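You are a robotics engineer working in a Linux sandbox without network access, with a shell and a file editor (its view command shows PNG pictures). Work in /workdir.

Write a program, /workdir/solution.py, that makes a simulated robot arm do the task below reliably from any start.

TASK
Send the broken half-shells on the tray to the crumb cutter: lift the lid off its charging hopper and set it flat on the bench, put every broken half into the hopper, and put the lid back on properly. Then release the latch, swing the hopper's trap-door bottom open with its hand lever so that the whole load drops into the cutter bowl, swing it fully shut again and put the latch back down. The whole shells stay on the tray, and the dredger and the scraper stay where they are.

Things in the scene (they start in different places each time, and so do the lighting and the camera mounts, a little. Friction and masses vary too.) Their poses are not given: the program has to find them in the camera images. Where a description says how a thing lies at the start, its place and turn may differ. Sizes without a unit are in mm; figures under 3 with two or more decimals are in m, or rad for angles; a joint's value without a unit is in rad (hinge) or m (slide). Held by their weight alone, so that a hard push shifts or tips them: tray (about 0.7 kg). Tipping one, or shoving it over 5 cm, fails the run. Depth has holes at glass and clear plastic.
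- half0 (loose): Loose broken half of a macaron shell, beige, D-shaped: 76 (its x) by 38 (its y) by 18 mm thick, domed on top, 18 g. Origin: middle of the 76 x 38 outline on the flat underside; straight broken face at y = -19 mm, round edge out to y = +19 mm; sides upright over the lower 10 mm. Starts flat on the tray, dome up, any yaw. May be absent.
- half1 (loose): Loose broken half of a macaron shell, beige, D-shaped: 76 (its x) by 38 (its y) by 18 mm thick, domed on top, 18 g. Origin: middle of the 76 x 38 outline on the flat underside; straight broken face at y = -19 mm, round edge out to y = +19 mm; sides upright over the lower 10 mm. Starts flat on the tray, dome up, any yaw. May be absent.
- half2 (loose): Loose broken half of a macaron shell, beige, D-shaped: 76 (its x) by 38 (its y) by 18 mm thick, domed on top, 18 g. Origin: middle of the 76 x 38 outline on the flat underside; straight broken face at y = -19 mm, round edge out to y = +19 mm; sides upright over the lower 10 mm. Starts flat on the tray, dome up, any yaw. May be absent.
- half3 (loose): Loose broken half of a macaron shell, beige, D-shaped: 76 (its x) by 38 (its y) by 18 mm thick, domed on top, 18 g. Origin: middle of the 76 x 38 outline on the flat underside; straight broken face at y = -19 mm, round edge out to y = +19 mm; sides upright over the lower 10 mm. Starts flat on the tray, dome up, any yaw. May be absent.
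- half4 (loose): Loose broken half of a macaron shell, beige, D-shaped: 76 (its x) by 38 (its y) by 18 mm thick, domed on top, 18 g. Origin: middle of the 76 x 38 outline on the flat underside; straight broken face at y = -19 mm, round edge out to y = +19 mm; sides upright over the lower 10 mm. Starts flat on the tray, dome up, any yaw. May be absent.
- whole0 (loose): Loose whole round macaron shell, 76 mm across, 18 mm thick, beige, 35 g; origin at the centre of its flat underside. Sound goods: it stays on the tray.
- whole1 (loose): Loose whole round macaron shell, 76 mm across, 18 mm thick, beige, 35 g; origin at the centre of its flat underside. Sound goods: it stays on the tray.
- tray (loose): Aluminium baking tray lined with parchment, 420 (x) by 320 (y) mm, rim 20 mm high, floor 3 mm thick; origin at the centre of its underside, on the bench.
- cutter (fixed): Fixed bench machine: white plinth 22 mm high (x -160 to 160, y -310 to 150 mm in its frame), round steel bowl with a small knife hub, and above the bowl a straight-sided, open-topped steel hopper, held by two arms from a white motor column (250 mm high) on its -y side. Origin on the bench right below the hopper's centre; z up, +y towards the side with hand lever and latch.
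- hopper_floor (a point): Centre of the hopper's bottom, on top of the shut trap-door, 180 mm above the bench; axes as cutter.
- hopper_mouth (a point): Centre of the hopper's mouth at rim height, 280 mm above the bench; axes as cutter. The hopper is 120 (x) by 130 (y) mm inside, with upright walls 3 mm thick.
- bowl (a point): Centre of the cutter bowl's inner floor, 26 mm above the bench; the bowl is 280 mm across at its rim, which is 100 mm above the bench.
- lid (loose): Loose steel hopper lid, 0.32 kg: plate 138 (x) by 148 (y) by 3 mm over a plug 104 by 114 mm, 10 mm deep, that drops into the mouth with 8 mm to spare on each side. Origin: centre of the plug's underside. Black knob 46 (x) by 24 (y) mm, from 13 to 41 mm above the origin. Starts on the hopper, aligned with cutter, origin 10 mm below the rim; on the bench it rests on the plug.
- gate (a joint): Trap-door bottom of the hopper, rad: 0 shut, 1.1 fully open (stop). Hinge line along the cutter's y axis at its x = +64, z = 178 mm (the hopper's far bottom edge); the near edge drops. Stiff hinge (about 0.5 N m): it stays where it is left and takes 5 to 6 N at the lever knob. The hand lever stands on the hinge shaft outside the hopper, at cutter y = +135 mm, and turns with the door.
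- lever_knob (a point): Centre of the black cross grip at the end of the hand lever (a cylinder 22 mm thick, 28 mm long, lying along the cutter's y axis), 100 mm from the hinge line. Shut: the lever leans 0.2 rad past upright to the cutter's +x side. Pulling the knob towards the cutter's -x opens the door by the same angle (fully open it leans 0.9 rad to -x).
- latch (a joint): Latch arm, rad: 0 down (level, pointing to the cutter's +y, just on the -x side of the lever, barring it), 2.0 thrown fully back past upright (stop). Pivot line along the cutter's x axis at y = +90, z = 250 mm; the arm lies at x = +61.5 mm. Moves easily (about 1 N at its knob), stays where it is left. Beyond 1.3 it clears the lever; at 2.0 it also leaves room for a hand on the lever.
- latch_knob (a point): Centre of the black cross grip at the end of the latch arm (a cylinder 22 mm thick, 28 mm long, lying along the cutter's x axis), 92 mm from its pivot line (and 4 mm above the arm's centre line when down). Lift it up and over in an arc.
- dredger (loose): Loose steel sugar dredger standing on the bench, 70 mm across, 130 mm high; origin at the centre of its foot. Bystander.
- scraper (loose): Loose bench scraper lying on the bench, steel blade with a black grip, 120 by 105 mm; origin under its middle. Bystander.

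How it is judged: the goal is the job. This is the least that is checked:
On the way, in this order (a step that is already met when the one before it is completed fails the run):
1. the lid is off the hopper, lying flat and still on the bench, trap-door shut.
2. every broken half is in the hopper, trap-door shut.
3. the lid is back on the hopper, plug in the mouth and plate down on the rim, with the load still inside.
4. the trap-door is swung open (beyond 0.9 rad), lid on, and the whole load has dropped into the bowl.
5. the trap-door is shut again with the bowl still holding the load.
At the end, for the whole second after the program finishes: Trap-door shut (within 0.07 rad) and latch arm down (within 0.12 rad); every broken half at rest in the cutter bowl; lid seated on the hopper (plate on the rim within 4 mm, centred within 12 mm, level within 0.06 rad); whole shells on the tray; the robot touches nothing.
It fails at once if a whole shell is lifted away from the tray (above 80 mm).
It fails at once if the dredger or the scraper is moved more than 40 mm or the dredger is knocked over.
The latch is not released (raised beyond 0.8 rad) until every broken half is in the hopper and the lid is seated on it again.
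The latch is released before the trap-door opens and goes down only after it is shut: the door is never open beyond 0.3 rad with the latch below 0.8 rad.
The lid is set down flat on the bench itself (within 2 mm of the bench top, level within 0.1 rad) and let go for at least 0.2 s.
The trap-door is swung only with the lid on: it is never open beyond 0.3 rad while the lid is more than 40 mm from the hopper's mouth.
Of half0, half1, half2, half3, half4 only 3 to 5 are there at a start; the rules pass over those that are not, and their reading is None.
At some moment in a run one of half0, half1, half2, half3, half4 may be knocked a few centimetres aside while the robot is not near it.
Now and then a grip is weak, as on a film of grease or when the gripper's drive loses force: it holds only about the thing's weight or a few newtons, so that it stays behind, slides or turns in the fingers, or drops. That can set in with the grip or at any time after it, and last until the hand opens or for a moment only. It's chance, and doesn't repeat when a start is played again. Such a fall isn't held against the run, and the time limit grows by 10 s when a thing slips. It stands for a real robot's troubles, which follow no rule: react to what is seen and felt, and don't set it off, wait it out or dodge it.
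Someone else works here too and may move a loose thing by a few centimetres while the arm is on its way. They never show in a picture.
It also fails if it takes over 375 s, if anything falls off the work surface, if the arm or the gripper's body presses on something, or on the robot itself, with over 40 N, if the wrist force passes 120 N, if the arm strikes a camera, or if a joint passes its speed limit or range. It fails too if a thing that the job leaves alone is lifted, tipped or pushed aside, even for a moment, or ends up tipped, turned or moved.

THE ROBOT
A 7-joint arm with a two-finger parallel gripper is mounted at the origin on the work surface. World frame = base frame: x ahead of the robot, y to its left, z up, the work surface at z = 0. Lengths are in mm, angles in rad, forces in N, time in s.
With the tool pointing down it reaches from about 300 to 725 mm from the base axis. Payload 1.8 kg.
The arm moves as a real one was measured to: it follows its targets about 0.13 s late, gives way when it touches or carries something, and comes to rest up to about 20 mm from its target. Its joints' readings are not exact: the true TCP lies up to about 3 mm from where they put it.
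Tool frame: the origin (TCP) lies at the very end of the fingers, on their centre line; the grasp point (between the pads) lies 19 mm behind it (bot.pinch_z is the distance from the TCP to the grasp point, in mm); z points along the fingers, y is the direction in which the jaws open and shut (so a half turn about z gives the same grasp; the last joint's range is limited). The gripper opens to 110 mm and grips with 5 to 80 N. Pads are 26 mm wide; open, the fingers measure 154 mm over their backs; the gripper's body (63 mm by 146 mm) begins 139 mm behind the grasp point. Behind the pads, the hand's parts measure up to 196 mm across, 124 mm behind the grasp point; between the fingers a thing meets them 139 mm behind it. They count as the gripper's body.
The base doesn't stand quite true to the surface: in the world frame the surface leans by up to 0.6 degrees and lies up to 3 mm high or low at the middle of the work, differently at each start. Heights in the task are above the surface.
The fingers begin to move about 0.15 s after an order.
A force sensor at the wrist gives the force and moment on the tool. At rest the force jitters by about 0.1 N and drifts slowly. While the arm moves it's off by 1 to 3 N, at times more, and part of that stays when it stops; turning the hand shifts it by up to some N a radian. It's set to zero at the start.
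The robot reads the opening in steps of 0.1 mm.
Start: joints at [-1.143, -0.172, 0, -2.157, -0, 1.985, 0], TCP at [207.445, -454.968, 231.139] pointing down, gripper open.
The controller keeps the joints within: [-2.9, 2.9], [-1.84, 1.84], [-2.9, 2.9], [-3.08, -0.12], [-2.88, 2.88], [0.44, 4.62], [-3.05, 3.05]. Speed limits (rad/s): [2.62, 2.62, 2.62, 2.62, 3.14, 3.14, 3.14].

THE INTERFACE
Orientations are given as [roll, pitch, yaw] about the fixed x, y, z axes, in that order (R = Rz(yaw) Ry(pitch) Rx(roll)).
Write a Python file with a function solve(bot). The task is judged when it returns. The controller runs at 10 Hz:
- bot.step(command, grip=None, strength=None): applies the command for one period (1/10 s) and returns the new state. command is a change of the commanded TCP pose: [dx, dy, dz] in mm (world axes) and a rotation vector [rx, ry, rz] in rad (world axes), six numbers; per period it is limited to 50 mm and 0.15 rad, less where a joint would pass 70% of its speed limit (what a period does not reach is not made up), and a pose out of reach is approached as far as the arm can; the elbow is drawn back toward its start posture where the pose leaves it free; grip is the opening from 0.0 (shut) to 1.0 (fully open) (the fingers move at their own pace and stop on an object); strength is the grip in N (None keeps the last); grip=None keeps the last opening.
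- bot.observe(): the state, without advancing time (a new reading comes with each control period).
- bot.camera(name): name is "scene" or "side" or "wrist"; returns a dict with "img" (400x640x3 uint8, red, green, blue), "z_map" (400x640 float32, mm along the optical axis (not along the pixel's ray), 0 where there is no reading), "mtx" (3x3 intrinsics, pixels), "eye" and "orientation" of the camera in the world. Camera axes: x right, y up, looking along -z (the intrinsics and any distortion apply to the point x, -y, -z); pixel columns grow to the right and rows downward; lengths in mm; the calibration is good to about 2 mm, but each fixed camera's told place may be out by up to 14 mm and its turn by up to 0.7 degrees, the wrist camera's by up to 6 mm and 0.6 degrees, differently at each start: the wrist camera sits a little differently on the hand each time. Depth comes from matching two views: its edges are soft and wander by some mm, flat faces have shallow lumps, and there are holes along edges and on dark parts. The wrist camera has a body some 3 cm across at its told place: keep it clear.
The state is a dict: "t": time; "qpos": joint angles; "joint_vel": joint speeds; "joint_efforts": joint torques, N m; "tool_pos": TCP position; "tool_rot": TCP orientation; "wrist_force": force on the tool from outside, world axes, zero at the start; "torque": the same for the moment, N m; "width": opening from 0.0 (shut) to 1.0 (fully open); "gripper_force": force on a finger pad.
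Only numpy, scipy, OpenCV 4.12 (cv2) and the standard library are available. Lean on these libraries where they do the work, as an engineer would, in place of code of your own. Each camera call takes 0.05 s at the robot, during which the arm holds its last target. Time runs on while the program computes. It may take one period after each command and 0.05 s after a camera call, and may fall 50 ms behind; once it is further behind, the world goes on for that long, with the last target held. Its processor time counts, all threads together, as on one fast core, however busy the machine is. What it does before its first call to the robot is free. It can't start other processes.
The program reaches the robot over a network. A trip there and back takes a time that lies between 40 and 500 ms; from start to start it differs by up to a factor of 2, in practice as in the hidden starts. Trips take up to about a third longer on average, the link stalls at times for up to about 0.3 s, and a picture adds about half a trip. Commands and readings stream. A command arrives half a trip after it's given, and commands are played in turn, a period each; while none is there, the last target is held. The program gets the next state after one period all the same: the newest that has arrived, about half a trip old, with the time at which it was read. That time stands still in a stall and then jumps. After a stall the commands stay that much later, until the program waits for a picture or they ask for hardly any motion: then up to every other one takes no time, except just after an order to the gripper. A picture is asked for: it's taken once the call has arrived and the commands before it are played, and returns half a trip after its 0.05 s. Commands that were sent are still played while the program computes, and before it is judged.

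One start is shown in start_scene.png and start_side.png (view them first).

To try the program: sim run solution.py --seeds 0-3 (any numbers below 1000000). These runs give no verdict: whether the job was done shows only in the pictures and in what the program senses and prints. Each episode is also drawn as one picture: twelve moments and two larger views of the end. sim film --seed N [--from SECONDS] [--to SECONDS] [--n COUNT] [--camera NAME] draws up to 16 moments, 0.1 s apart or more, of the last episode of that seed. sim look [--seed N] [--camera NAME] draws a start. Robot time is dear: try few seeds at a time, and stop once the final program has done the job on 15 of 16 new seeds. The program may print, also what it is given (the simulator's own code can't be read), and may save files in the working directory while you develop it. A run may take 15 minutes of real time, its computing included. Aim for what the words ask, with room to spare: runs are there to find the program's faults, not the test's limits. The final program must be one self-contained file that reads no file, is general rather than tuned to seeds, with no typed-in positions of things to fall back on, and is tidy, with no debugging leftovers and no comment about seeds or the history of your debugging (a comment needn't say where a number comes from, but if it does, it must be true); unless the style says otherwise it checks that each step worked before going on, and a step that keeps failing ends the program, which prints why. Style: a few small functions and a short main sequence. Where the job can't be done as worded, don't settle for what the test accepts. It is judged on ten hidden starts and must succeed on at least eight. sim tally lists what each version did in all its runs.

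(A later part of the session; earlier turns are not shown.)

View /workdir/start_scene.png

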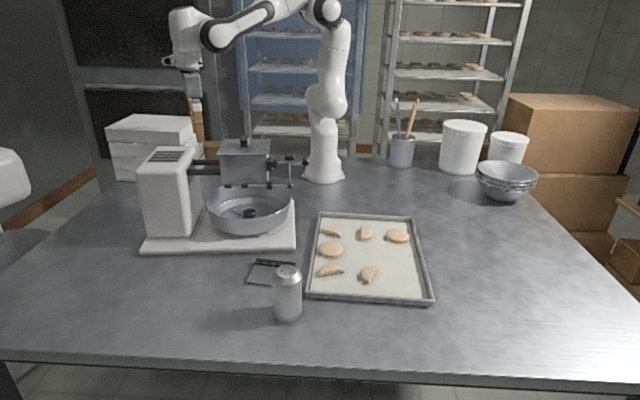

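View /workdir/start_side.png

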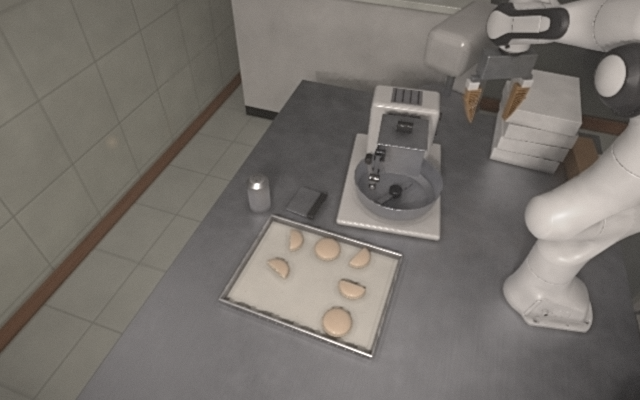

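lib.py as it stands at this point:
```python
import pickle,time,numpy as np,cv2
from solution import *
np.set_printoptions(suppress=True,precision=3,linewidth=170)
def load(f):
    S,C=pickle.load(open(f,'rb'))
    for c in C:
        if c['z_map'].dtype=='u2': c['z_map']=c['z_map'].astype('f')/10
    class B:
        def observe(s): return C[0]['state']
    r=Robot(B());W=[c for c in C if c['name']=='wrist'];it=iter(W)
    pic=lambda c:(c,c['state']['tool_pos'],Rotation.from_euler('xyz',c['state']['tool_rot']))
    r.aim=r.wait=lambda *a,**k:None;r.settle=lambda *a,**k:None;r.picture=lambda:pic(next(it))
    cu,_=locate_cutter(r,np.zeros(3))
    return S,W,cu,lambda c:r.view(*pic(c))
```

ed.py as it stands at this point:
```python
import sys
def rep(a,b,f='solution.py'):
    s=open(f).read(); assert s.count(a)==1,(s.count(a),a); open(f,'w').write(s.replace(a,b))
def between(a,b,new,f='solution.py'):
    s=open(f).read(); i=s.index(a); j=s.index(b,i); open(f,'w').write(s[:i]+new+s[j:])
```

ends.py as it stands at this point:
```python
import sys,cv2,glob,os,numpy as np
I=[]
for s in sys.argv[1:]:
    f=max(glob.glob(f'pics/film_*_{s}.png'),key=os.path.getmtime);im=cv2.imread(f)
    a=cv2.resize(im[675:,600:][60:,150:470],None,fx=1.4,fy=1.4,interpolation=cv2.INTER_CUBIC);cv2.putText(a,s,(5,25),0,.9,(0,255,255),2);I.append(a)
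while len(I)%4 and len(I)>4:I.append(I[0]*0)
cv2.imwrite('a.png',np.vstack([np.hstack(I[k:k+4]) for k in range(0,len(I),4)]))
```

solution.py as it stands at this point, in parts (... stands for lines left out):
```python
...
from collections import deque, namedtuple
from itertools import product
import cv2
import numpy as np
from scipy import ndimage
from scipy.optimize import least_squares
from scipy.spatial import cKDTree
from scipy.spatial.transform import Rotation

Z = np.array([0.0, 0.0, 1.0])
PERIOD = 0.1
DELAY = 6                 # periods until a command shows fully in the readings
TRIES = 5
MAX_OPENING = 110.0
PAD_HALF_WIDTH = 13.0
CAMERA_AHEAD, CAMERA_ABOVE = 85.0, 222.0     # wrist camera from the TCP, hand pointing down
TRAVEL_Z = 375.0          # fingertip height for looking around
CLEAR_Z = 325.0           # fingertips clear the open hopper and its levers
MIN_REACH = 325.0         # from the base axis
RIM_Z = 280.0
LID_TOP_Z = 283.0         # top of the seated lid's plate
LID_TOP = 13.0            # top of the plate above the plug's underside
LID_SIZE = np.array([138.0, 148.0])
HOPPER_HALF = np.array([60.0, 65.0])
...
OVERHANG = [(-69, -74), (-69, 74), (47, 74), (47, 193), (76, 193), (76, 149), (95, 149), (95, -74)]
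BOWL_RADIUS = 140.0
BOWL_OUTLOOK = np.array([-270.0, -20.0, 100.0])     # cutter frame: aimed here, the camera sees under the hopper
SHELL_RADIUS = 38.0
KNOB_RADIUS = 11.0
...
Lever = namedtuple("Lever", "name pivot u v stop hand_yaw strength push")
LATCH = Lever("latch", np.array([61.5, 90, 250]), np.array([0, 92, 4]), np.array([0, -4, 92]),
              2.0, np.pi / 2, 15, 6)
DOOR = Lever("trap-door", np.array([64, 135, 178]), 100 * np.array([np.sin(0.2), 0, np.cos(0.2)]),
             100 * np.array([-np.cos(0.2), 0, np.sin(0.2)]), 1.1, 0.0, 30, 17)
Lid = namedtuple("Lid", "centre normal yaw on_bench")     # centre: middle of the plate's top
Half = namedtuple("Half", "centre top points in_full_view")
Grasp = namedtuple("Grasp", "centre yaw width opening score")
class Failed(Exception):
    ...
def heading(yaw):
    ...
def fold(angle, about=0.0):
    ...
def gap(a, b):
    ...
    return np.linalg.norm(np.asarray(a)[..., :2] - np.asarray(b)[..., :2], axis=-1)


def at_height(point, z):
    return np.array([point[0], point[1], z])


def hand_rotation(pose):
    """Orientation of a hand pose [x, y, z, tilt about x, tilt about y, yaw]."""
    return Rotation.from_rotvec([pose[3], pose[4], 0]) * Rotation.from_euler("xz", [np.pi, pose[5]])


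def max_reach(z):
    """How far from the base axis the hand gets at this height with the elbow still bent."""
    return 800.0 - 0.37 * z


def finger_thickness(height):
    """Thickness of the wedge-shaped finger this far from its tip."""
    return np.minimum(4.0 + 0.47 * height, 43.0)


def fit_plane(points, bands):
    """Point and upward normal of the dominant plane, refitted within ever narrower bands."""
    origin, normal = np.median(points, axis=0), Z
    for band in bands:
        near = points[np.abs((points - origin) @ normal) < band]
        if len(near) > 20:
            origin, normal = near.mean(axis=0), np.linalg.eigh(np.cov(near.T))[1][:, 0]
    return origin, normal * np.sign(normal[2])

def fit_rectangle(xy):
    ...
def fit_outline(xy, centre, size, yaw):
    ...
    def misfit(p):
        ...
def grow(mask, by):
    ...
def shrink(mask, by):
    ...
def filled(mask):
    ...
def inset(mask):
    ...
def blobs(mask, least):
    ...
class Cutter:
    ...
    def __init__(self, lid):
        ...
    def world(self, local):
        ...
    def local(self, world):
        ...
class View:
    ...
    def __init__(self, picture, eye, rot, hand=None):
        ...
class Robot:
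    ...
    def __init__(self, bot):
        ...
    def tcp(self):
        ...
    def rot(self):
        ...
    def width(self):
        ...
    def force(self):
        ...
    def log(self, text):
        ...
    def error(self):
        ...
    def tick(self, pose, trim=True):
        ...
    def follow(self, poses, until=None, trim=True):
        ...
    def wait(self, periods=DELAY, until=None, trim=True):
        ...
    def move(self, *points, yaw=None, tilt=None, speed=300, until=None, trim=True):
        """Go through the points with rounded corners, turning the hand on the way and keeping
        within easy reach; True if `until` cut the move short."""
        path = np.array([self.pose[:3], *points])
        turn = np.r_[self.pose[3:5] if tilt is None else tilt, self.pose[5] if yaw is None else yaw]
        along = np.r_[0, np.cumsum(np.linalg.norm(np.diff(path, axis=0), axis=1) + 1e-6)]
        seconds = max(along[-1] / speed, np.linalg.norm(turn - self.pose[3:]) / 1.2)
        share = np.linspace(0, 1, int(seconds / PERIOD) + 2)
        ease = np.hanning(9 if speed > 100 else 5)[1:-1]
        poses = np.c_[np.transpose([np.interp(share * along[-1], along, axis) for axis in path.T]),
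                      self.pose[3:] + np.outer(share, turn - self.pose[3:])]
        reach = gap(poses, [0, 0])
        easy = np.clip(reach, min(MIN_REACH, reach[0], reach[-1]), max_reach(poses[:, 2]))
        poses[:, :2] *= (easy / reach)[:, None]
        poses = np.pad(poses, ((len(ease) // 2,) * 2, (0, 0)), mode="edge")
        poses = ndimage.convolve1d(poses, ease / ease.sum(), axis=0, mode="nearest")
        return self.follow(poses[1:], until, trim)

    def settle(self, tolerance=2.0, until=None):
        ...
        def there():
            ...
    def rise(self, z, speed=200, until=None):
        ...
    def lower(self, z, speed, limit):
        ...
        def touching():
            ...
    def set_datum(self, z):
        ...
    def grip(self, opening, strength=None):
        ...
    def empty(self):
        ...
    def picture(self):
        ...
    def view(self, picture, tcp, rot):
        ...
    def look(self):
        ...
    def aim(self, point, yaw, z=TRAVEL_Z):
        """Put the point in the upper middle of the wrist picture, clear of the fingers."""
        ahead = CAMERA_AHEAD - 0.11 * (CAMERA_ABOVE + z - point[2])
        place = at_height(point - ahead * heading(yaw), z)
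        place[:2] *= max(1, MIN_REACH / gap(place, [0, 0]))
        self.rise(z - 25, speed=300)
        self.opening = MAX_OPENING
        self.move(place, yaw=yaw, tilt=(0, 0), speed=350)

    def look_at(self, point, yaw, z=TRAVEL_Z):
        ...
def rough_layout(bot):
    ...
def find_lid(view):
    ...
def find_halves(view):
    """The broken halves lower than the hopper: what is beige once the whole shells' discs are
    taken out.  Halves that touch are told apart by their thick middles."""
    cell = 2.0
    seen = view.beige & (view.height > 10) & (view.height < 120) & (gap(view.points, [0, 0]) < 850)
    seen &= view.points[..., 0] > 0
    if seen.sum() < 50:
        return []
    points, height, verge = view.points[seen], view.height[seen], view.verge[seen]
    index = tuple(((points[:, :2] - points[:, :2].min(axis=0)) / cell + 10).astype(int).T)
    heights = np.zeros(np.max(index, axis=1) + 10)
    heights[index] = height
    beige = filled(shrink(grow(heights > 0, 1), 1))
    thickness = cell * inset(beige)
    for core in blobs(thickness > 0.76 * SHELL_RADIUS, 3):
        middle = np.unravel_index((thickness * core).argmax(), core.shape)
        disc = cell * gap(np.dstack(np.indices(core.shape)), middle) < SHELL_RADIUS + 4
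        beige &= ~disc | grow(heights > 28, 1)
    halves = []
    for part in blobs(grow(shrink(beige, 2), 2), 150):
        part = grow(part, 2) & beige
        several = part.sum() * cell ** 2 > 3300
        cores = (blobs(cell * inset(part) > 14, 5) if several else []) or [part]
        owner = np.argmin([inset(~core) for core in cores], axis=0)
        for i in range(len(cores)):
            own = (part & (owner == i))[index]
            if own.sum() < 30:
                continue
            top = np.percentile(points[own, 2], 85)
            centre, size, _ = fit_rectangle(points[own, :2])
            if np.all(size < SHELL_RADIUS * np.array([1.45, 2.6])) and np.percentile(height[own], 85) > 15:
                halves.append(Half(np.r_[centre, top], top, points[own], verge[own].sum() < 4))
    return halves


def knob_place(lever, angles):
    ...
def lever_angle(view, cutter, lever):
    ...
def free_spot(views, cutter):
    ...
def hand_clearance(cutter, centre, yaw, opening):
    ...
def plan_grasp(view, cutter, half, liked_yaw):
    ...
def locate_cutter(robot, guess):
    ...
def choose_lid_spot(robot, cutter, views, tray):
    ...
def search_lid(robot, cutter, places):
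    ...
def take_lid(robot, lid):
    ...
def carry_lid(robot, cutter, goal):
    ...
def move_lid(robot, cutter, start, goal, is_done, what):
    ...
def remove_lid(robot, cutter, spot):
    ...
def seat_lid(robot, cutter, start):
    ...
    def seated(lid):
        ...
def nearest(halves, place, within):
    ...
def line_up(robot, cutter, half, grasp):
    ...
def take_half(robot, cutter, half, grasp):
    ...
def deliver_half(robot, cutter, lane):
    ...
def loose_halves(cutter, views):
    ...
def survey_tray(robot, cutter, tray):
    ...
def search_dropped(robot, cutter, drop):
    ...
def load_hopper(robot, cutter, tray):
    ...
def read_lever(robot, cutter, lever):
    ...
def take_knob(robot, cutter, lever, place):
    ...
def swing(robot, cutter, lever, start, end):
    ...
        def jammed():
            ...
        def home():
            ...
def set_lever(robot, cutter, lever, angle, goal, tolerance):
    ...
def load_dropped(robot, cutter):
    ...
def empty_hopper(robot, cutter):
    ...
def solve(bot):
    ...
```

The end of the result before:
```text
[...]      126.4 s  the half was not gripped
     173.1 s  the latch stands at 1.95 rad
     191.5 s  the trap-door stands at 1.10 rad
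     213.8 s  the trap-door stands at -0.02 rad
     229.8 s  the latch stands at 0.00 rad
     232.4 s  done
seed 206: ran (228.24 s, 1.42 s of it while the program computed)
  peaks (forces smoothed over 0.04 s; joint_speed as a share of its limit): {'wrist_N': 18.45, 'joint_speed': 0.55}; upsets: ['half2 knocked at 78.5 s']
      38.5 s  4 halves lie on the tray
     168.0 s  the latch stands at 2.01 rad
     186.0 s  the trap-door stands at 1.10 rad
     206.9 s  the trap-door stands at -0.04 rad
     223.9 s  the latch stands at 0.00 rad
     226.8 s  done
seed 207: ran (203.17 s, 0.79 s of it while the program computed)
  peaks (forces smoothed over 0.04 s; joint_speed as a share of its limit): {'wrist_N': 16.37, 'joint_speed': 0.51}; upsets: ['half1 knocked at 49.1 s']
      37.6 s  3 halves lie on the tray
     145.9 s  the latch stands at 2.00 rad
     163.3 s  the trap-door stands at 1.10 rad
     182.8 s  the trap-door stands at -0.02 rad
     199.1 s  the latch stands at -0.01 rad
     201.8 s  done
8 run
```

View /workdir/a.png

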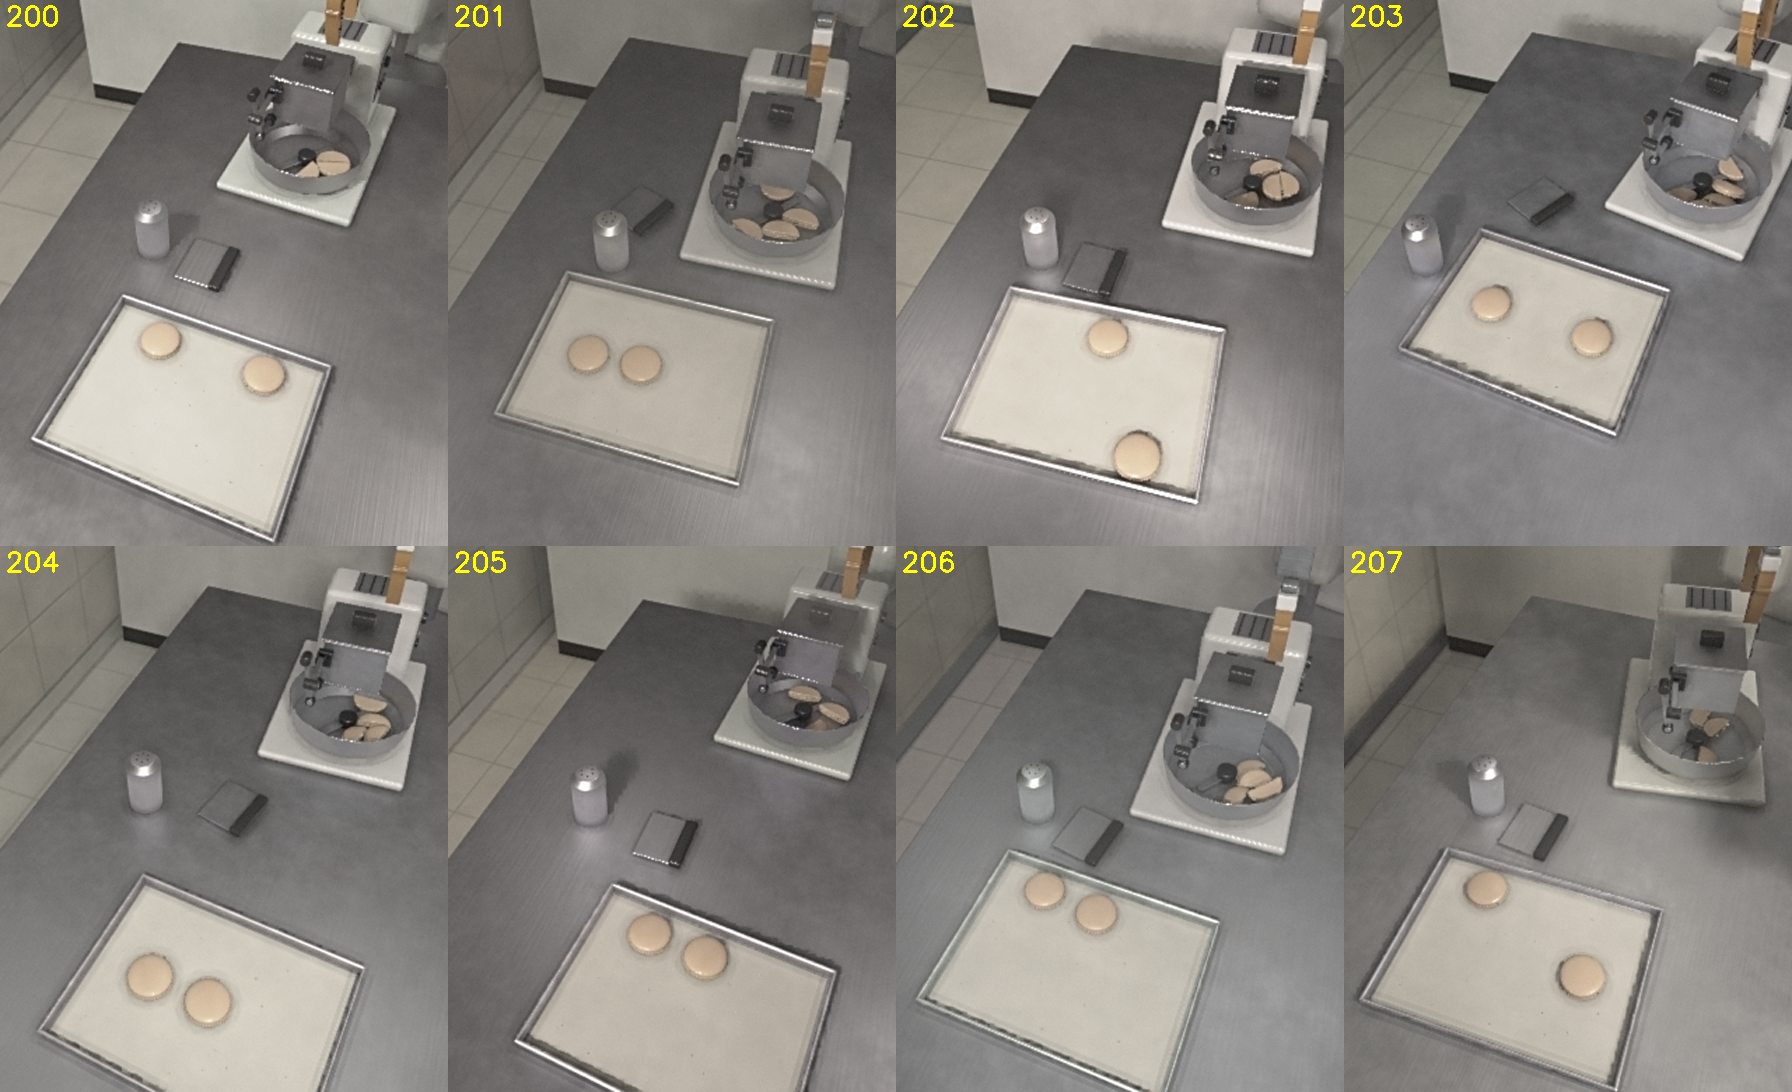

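```bash
cd /workdir; grep -A16 "^seed 205: " v1.txt; sim film --seed 205 --from 104 --to 134 --n 16 --camera wrist
```

View /workdir/pics/part_4_205.png

```text
seed 205: ran (233.75 s, 0.81 s of it while the program computed)
  peaks (forces smoothed over 0.04 s; joint_speed as a share of its limit): {'wrist_N': 16.7, 'joint_speed': 0.49}; upsets: ['half1 knocked at 14.3 s']
  printed:
       8.8 s  cutter at [ 427. -444.    2.], turned -0.078 rad
      31.0 s  the lid is flat on the bench
      38.2 s  3 halves lie on the tray
      58.5 s  half 1 is in the hopper
      82.0 s  half 2 is in the hopper
     104.6 s  half 3 is in the hopper
     116.0 s  the half was not gripped
     126.4 s  the half was not gripped
     158.2 s  the lid is seated on the hopper
     173.1 s  the latch stands at 1.95 rad
     191.5 s  the trap-door stands at 1.10 rad
     213.8 s  the trap-door stands at -0.02 rad
     229.8 s  the latch stands at 0.00 rad
     232.4 s  the lid is seated on the hopper
picture: /workdir/pics/part_4_205.png
```

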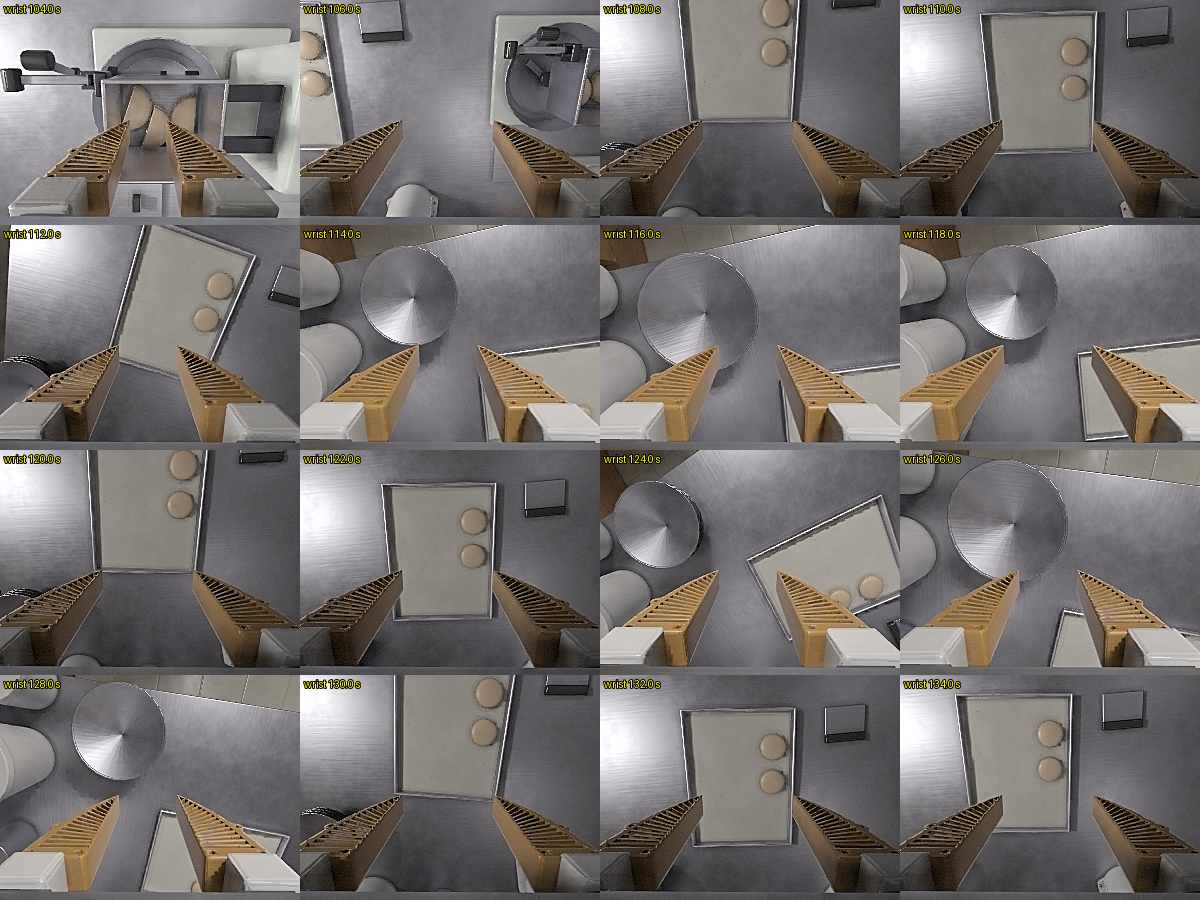

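```bash
cd /workdir; cat > p3.py <<'E'
def solve(bot):
    robot = Robot(bot)
    robot.rise(TRAVEL_Z)
    hopper, tray = rough_layout(bot)
    cutter, views = locate_cutter(robot, hopper)
    for i in range(3):
        print([(h.centre.round().tolist()) for h,g in survey_tray(robot, cutter, tray+[5*i,5*i,0])])
E
(cat solution.py p3.py rec.py; echo "INJECT={}") > dev.py; sim run dev.py --seeds 205 | tail -8
cat > t5.py <<'E'
from lib import *
import glob,io,contextlib
R=[]
for f in sorted(glob.glob('d/r_*.pkl')):
    try:
        with contextlib.redirect_stdout(io.StringIO()): S,W,cu,V=load(f)
    except Exception as e: print(f,repr(e)[:40]);continue
    for c in W:
        v=V(c);g=c['img'][...,1].astype('f');ref=np.median(g[v.ok&(abs(v.height)<5)])
        T=None
        for h in find_halves(v):
            if gap(h.centre,cu.origin)<150: continue
            if T is None: T=cKDTree(v.points[v.beige])
            i=T.query(h.points)[1];p=lambda a:np.median(a[v.beige][i])
            R.append([int(f[4:-4]),c['state']['t'],*h.centre[:2],h.in_full_view,p(v.height),p(v.red),p(v.yellow),p(g),p(g)/ref,*fit_rectangle(h.points[:,:2])[1]])
R=np.array(R);good=(R[:,5]<26)&(R[:,2]>280)&(R[:,3]<560)
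print(good.sum());print(np.percentile(R[good,5:],[0,1,50,100],axis=0));print(R[~good])
E
python3 t5.py
```

```text
  printed:
       8.8 s  cutter at [ 427. -444.    2.], turned -0.079 rad
    [[567.0, 335.0, 25.0], [360.0, 443.0, 24.0], [455.0, 337.0, 24.0], [214.0, 726.0, 113.0]]
    [[567.0, 336.0, 24.0], [390.0, 408.0, 24.0], [454.0, 337.0, 24.0]]
    [[565.0, 337.0, 24.0], [390.0, 408.0, 24.0], [453.0, 338.0, 24.0]]
    saved d/r_21782.pkl
seed 205 drawn, picture: /workdir/pics/film_30_205.png
1 run
d/r_46199.pkl UnpicklingError('pickle data was truncat
271
[[ 14.014   0.066   0.085  70.      0.654  15.636  34.205]
 [ 14.87    0.073   0.103  98.2     0.805  18.745  39.396]
 [ 17.308   0.105   0.16  143.      1.184  38.986  73.016]
 [ 19.066   0.133   0.201 210.      1.603  54.122  79.092]]
[[21782.       13.633   213.955   726.057     1.      103.17      0.07      0.042    52.        0.642    23.779    32.973]]
```

```bash
cd /workdir; python3 - <<'E'
from ed import *
rep('"""The broken halves lower than the hopper: what','"""The broken halves near bench level: what')
rep("(view.height < 120) & (gap","(view.height < 70) & (gap")
rep("    index = tuple(((points","    warmth = (view.red + view.yellow)[seen]\n    index = tuple(((points")
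rep('''            if np.all(size < SHELL_RADIUS * np.array([1.45, 2.6])) and np.percentile(height[own], 85) > 15:
''','''            reflection = np.percentile(height[own], 85) < 15 or np.median(warmth[own]) < 0.13
            if np.all(size < SHELL_RADIUS * np.array([1.45, 2.6])) and not reflection:
''')
E
python3 t5.py; awk 'length>120' solution.py;  sim run solution.py --seeds 300-307 > v2.txt 2>&1; grep -v "is in the hopper\|picture\|lid is\|cutter at\|printed" v2.txt; python3 ends.py 300 301 302 303 304 305 306 307
```

View /workdir/a.png

```text
d/r_46199.pkl UnpicklingError('pickle data was truncat
272
[[ 14.014   0.066   0.085  70.      0.654  15.636  34.205]
 [ 14.875   0.073   0.103  98.26    0.805  18.759  38.095]
 [ 17.307   0.105   0.16  143.      1.184  38.976  73.013]
 [ 19.066   0.133   0.201 210.      1.603  54.122  79.092]]
[]
seed 300: ran (227.92 s, 0.86 s of it while the program computed)
  peaks (forces smoothed over 0.04 s; joint_speed as a share of its limit): {'wrist_N': 15.63, 'joint_speed': 0.45}
      37.1 s  4 halves lie on the tray
     170.1 s  the latch stands at 2.00 rad
     187.8 s  the trap-door stands at 1.11 rad
     208.2 s  the trap-door stands at 0.02 rad
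     224.0 s  the latch stands at 0.00 rad
     226.5 s  done
seed 301: ran (263.3 s, 0.91 s of it while the program computed)
  peaks (forces smoothed over 0.04 s; joint_speed as a share of its limit): {'wrist_N': 12.44, 'joint_speed': 0.44}
      38.8 s  4 halves lie on the tray
     165.2 s  the latch stands at 1.96 rad
     183.7 s  the trap-door stands at 1.11 rad
     205.1 s  the trap-door stands at 0.12 rad
     218.3 s  the trap-door stands at 0.12 rad
     232.1 s  the trap-door stands at 0.10 rad
     247.1 s  the trap-door stands at 0.10 rad
     261.9 s  the trap-door stands at 0.08 rad
     261.9 s  stopped: the trap-door does not go to -0.01 rad
seed 302: ran (224.47 s, 0.99 s of it while the program computed)
  peaks (forces smoothed over 0.04 s; joint_speed as a share of its limit): {'wrist_N': 16.6, 'joint_speed': 0.48}
      38.5 s  4 halves lie on the tray
     166.3 s  the latch stands at 1.96 rad
     184.3 s  the trap-door stands at 1.10 rad
     204.9 s  the trap-door stands at -0.03 rad
     220.5 s  the latch stands at -0.01 rad
     223.1 s  done
seed 303: ran (307.27 s, 0.78 s of it while the program computed)
  peaks (forces smoothed over 0.04 s; joint_speed as a share of its limit): {'wrist_N': 13.15, 'joint_speed': 0.46}; upsets: ['half3 knocked at 58.9 s']
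      38.7 s  5 halves lie on the tray
     191.5 s  the latch stands at 1.79 rad
     199.0 s  the latch stands at 1.81 rad
     205.6 s  the latch stands at 1.86 rad
     212.2 s  the latch stands at 1.93 rad
     230.6 s  the trap-door stands at 1.11 rad
     251.8 s  the trap-door stands at 0.25 rad
     265.9 s  the trap-door stands at 0.16 rad
     278.3 s  the trap-door stands at 0.13 rad
     292.1 s  the trap-door stands at 0.13 rad
     305.9 s  the trap-door stands at 0.12 rad
     305.9 s  stopped: the trap-door does not go to 0.02 rad
seed 304: ran (202.41 s, 0.52 s of it while the program computed)
  peaks (forces smoothed over 0.04 s; joint_speed as a share of its limit): {'wrist_N': 18.89, 'joint_speed': 0.49}
      36.8 s  3 halves lie on the tray
     144.8 s  the latch stands at 2.02 rad
     163.3 s  the trap-door stands at 1.11 rad
     182.3 s  the trap-door stands at 0.01 rad
     198.4 s  the latch stands at 0.00 rad
     201.0 s  done
seed 305: ran (248.27 s, 0.8 s of it while the program computed)
  peaks (forces smoothed over 0.04 s; joint_speed as a share of its limit): {'wrist_N': 13.46, 'joint_speed': 0.48}; upsets: ['half2 knocked at 19.4 s']
      39.9 s  4 halves lie on the tray
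     171.7 s  the latch stands at 1.96 rad
     189.3 s  the trap-door stands at 1.11 rad
     212.0 s  the trap-door stands at 0.01 rad
     219.5 s  the latch stands at 2.02 rad
     226.4 s  the latch stands at 2.02 rad
     233.7 s  the latch stands at 2.02 rad
     239.6 s  the latch stands at 2.02 rad
     246.9 s  the latch stands at 2.02 rad
     246.9 s  stopped: the latch does not go to 0.00 rad
seed 306: ran (223.48 s, 1.26 s of it while the program computed)
  peaks (forces smoothed over 0.04 s; joint_speed as a share of its limit): {'wrist_N': 16.49, 'joint_speed': 0.44}
      37.6 s  4 halves lie on the tray
     162.9 s  the latch stands at 1.94 rad
     179.5 s  the trap-door stands at 1.10 rad
     201.3 s  the trap-door stands at -0.03 rad
     219.5 s  the latch stands at -0.01 rad
     222.1 s  done
seed 307: ran (241.07 s, 0.72 s of it while the program computed)
  peaks (forces smoothed over 0.04 s; joint_speed as a share of its limit): {'wrist_N': 18.23, 'joint_speed': 0.49}
      36.8 s  5 halves lie on the tray
     181.7 s  the latch stands at 1.96 rad
     199.5 s  the trap-door stands at 1.12 rad
     221.2 s  the trap-door stands at 0.01 rad
     237.2 s  the latch stands at -0.01 rad
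     239.7 s  done
8 run
```

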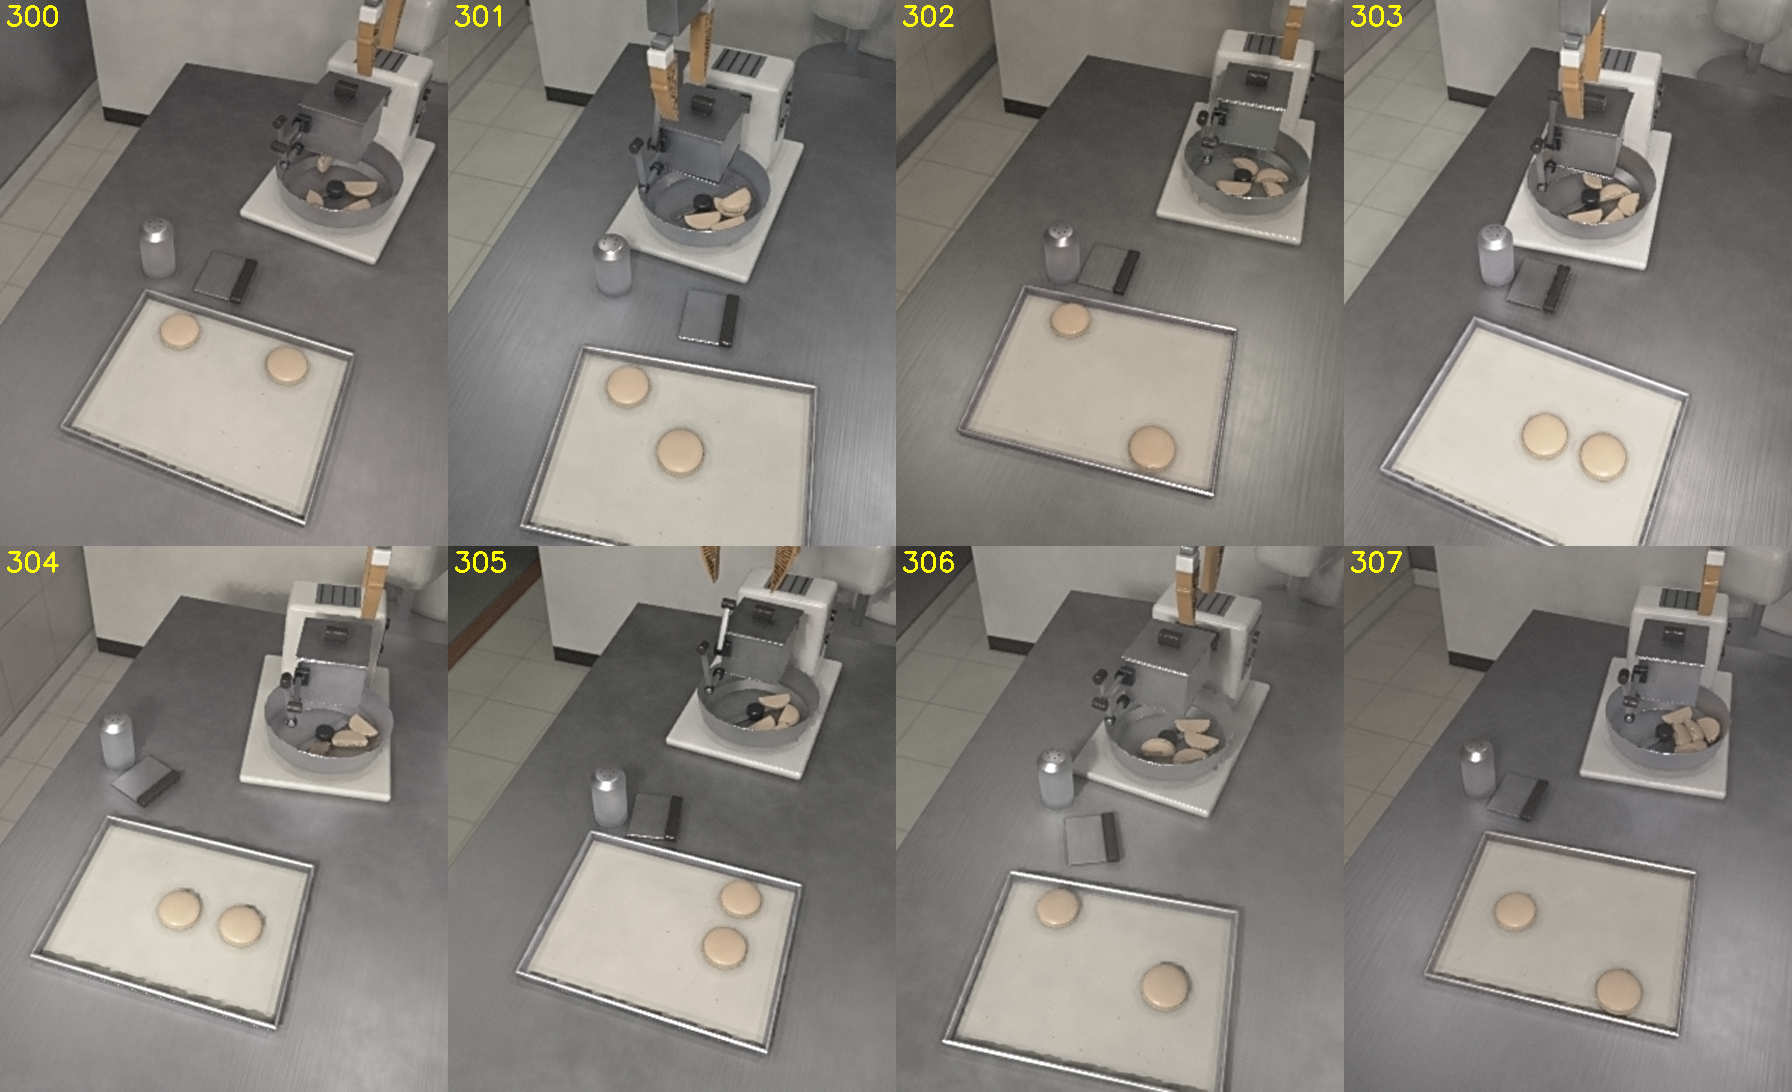

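```bash
cd /workdir; grep "cutter at" v2.txt; grep -h "cutter at" v1.txt; sim film --seed 305 --from 212 --to 220 --n 8 --camera wrist
```

View /workdir/pics/part_5_305.png

```text
       8.7 s  cutter at [ 450. -356.    2.], turned -0.206 rad
       9.4 s  cutter at [ 591. -198.   -4.], turned -0.103 rad
       8.7 s  cutter at [ 431. -387.   -3.], turned 0.047 rad
       9.5 s  cutter at [ 618. -228.   -1.], turned 0.076 rad
       9.0 s  cutter at [ 454. -328.   -1.], turned 0.132 rad
       9.0 s  cutter at [ 533. -395.   -8.], turned -0.066 rad
       9.1 s  cutter at [ 551. -243.   -3.], turned -0.135 rad
       8.7 s  cutter at [ 492. -365.   -4.], turned 0.107 rad
       8.8 s  cutter at [ 508. -392.    0.], turned -0.111 rad
       9.2 s  cutter at [ 441. -216.   -7.], turned 0.024 rad
       8.5 s  cutter at [ 390. -336.   -3.], turned 0.004 rad
       8.7 s  cutter at [ 387. -323.   -3.], turned -0.164 rad
       8.6 s  cutter at [ 457. -359.   -1.], turned 0.065 rad
       8.8 s  cutter at [ 427. -444.    2.], turned -0.078 rad
       9.1 s  cutter at [ 437. -202.   -6.], turned 0.026 rad
       8.7 s  cutter at [ 407. -344.    4.], turned 0.179 rad
picture: /workdir/pics/part_5_305.png
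```

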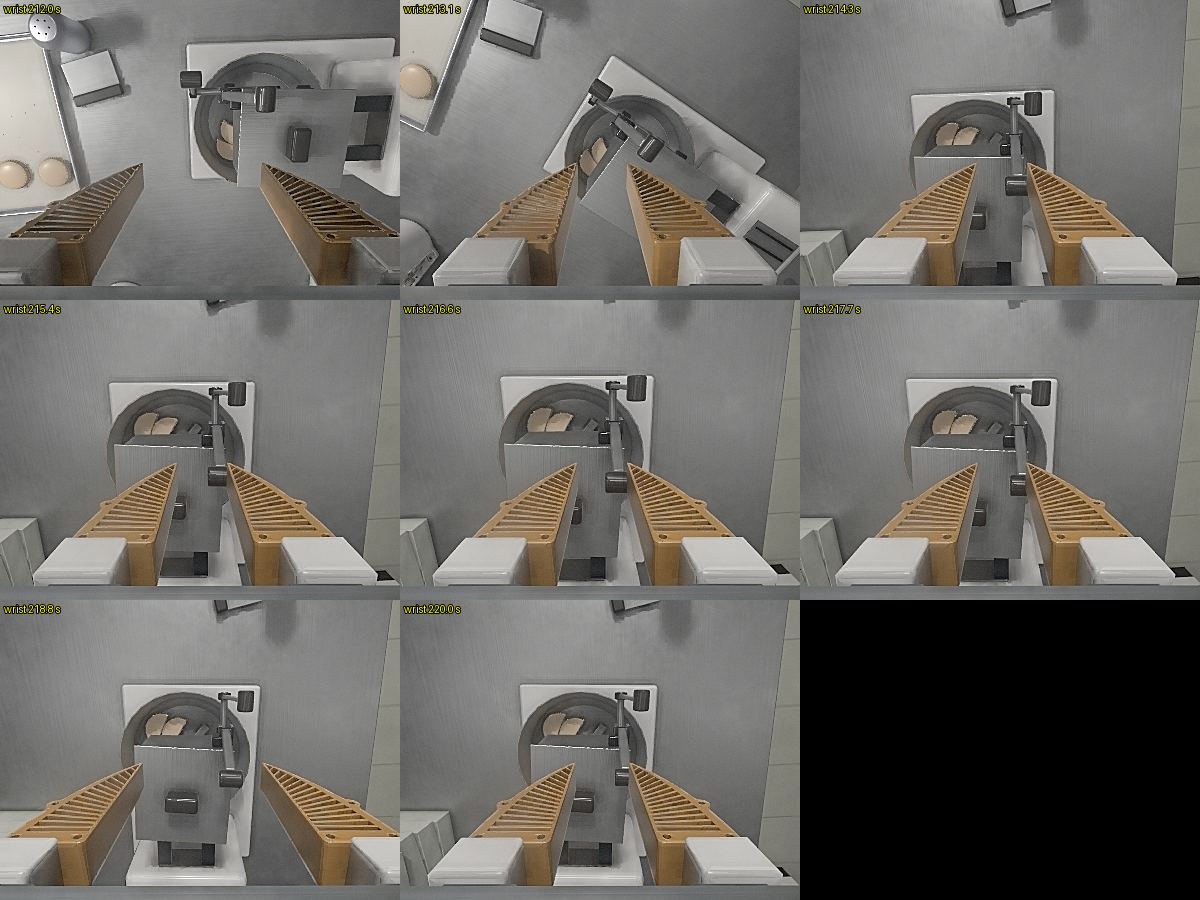

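```bash
cd /workdir; python3 - <<'E'
from ed import *
between("def hand_rotation","def finger_thickness",'''def max_reach(z):
    """How far from the base axis the upright hand gets at this height with the elbow still bent."""
    return 88 + np.sqrt(700 ** 2 - (z + 15) ** 2)


def hand_rotation(pose):
    """Orientation of a hand pose [x, y, z, tilt about x, tilt about y, yaw].  Beyond the upright
    hand's reach, the fingers lean outwards by as much as it takes to get there."""
    reach = gap(pose, [0, 0])
    lean = max(0, reach - max_reach(pose[2])) / WRIST_TO_TCP * np.array([pose[1], -pose[0]]) / reach
    return Rotation.from_rotvec([*(pose[3:5] + lean), 0]) * Rotation.from_euler("xz", [np.pi, pose[5]])


''')
rep("PAD_HALF_WIDTH = 13.0\n","PAD_HALF_WIDTH = 13.0\nWRIST_TO_TCP = 350.0\n")
rep('''        easy = np.clip(reach, min(MIN_REACH, reach[0], reach[-1]), max_reach(poses[:, 2]))
        poses[:, :2] *= (easy / reach)[:, None]
''','''        poses[:, :2] *= np.maximum(1, min(MIN_REACH, reach[0], reach[-1]) / reach)[:, None]
''')
rep('''turning the hand on the way and keeping
        within easy reach;''','''turning the hand on the way and skirting
        the robot's base;''')
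rep("max(1, MIN_REACH / gap(place, [0, 0]))","np.clip(gap(place, [0, 0]), MIN_REACH, max_reach(z)) / gap(place, [0, 0])")
E
(cat solution.py rec.py; echo "INJECT={}") > dev.py; for s in 301 303 305; do sim run dev.py --seeds $s > w$s.txt 2>&1 & done; wait; cat w301.txt w303.txt w305.txt | grep -v "is in the hopper\|picture\|printed"
```

```text
seed 301: ran (231.32 s, 1.41 s of it while the program computed)
  peaks (forces smoothed over 0.04 s; joint_speed as a share of its limit): {'wrist_N': 15.63, 'joint_speed': 0.43}
       9.5 s  cutter at [ 591. -198.   -4.], turned -0.099 rad
      32.3 s  the lid is flat on the bench
      39.1 s  4 halves lie on the tray
     150.9 s  the lid is seated on the hopper
     168.2 s  the latch stands at 1.96 rad
     185.3 s  the trap-door stands at 1.11 rad
     206.8 s  the trap-door stands at -0.01 rad
     227.2 s  the latch stands at 0.00 rad
     229.8 s  the lid is seated on the hopper
     229.8 s  done
    saved d/r_56401.pkl
1 run
seed 303: ran (253.78 s, 1.4 s of it while the program computed)
  peaks (forces smoothed over 0.04 s; joint_speed as a share of its limit): {'wrist_N': 15.41, 'joint_speed': 0.46}; upsets: ['half3 knocked at 58.9 s']
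       9.5 s  cutter at [ 618. -228.   -1.], turned 0.077 rad
      31.9 s  the lid is flat on the bench
      38.7 s  5 halves lie on the tray
     175.4 s  the lid is seated on the hopper
     193.4 s  the latch stands at 2.00 rad
     210.8 s  the trap-door stands at 1.11 rad
     232.1 s  the trap-door stands at 0.01 rad
     249.5 s  the latch stands at -0.01 rad
     252.3 s  the lid is seated on the hopper
     252.3 s  done
    saved d/r_45348.pkl
1 run
seed 305: ran (236.94 s, 0.98 s of it while the program computed)
  peaks (forces smoothed over 0.04 s; joint_speed as a share of its limit): {'wrist_N': 15.49, 'joint_speed': 0.48}; upsets: ['half2 knocked at 19.4 s']
       9.0 s  cutter at [ 533. -395.   -8.], turned -0.065 rad
      32.9 s  the lid is flat on the bench
      39.7 s  4 halves lie on the tray
     155.6 s  the lid is seated on the hopper
     171.7 s  the latch stands at 2.01 rad
     191.9 s  the trap-door stands at 1.11 rad
     214.6 s  the trap-door stands at 0.01 rad
     232.7 s  the latch stands at 0.00 rad
     235.4 s  the lid is seated on the hopper
     235.4 s  done
    saved d/r_21050.pkl
1 run
```

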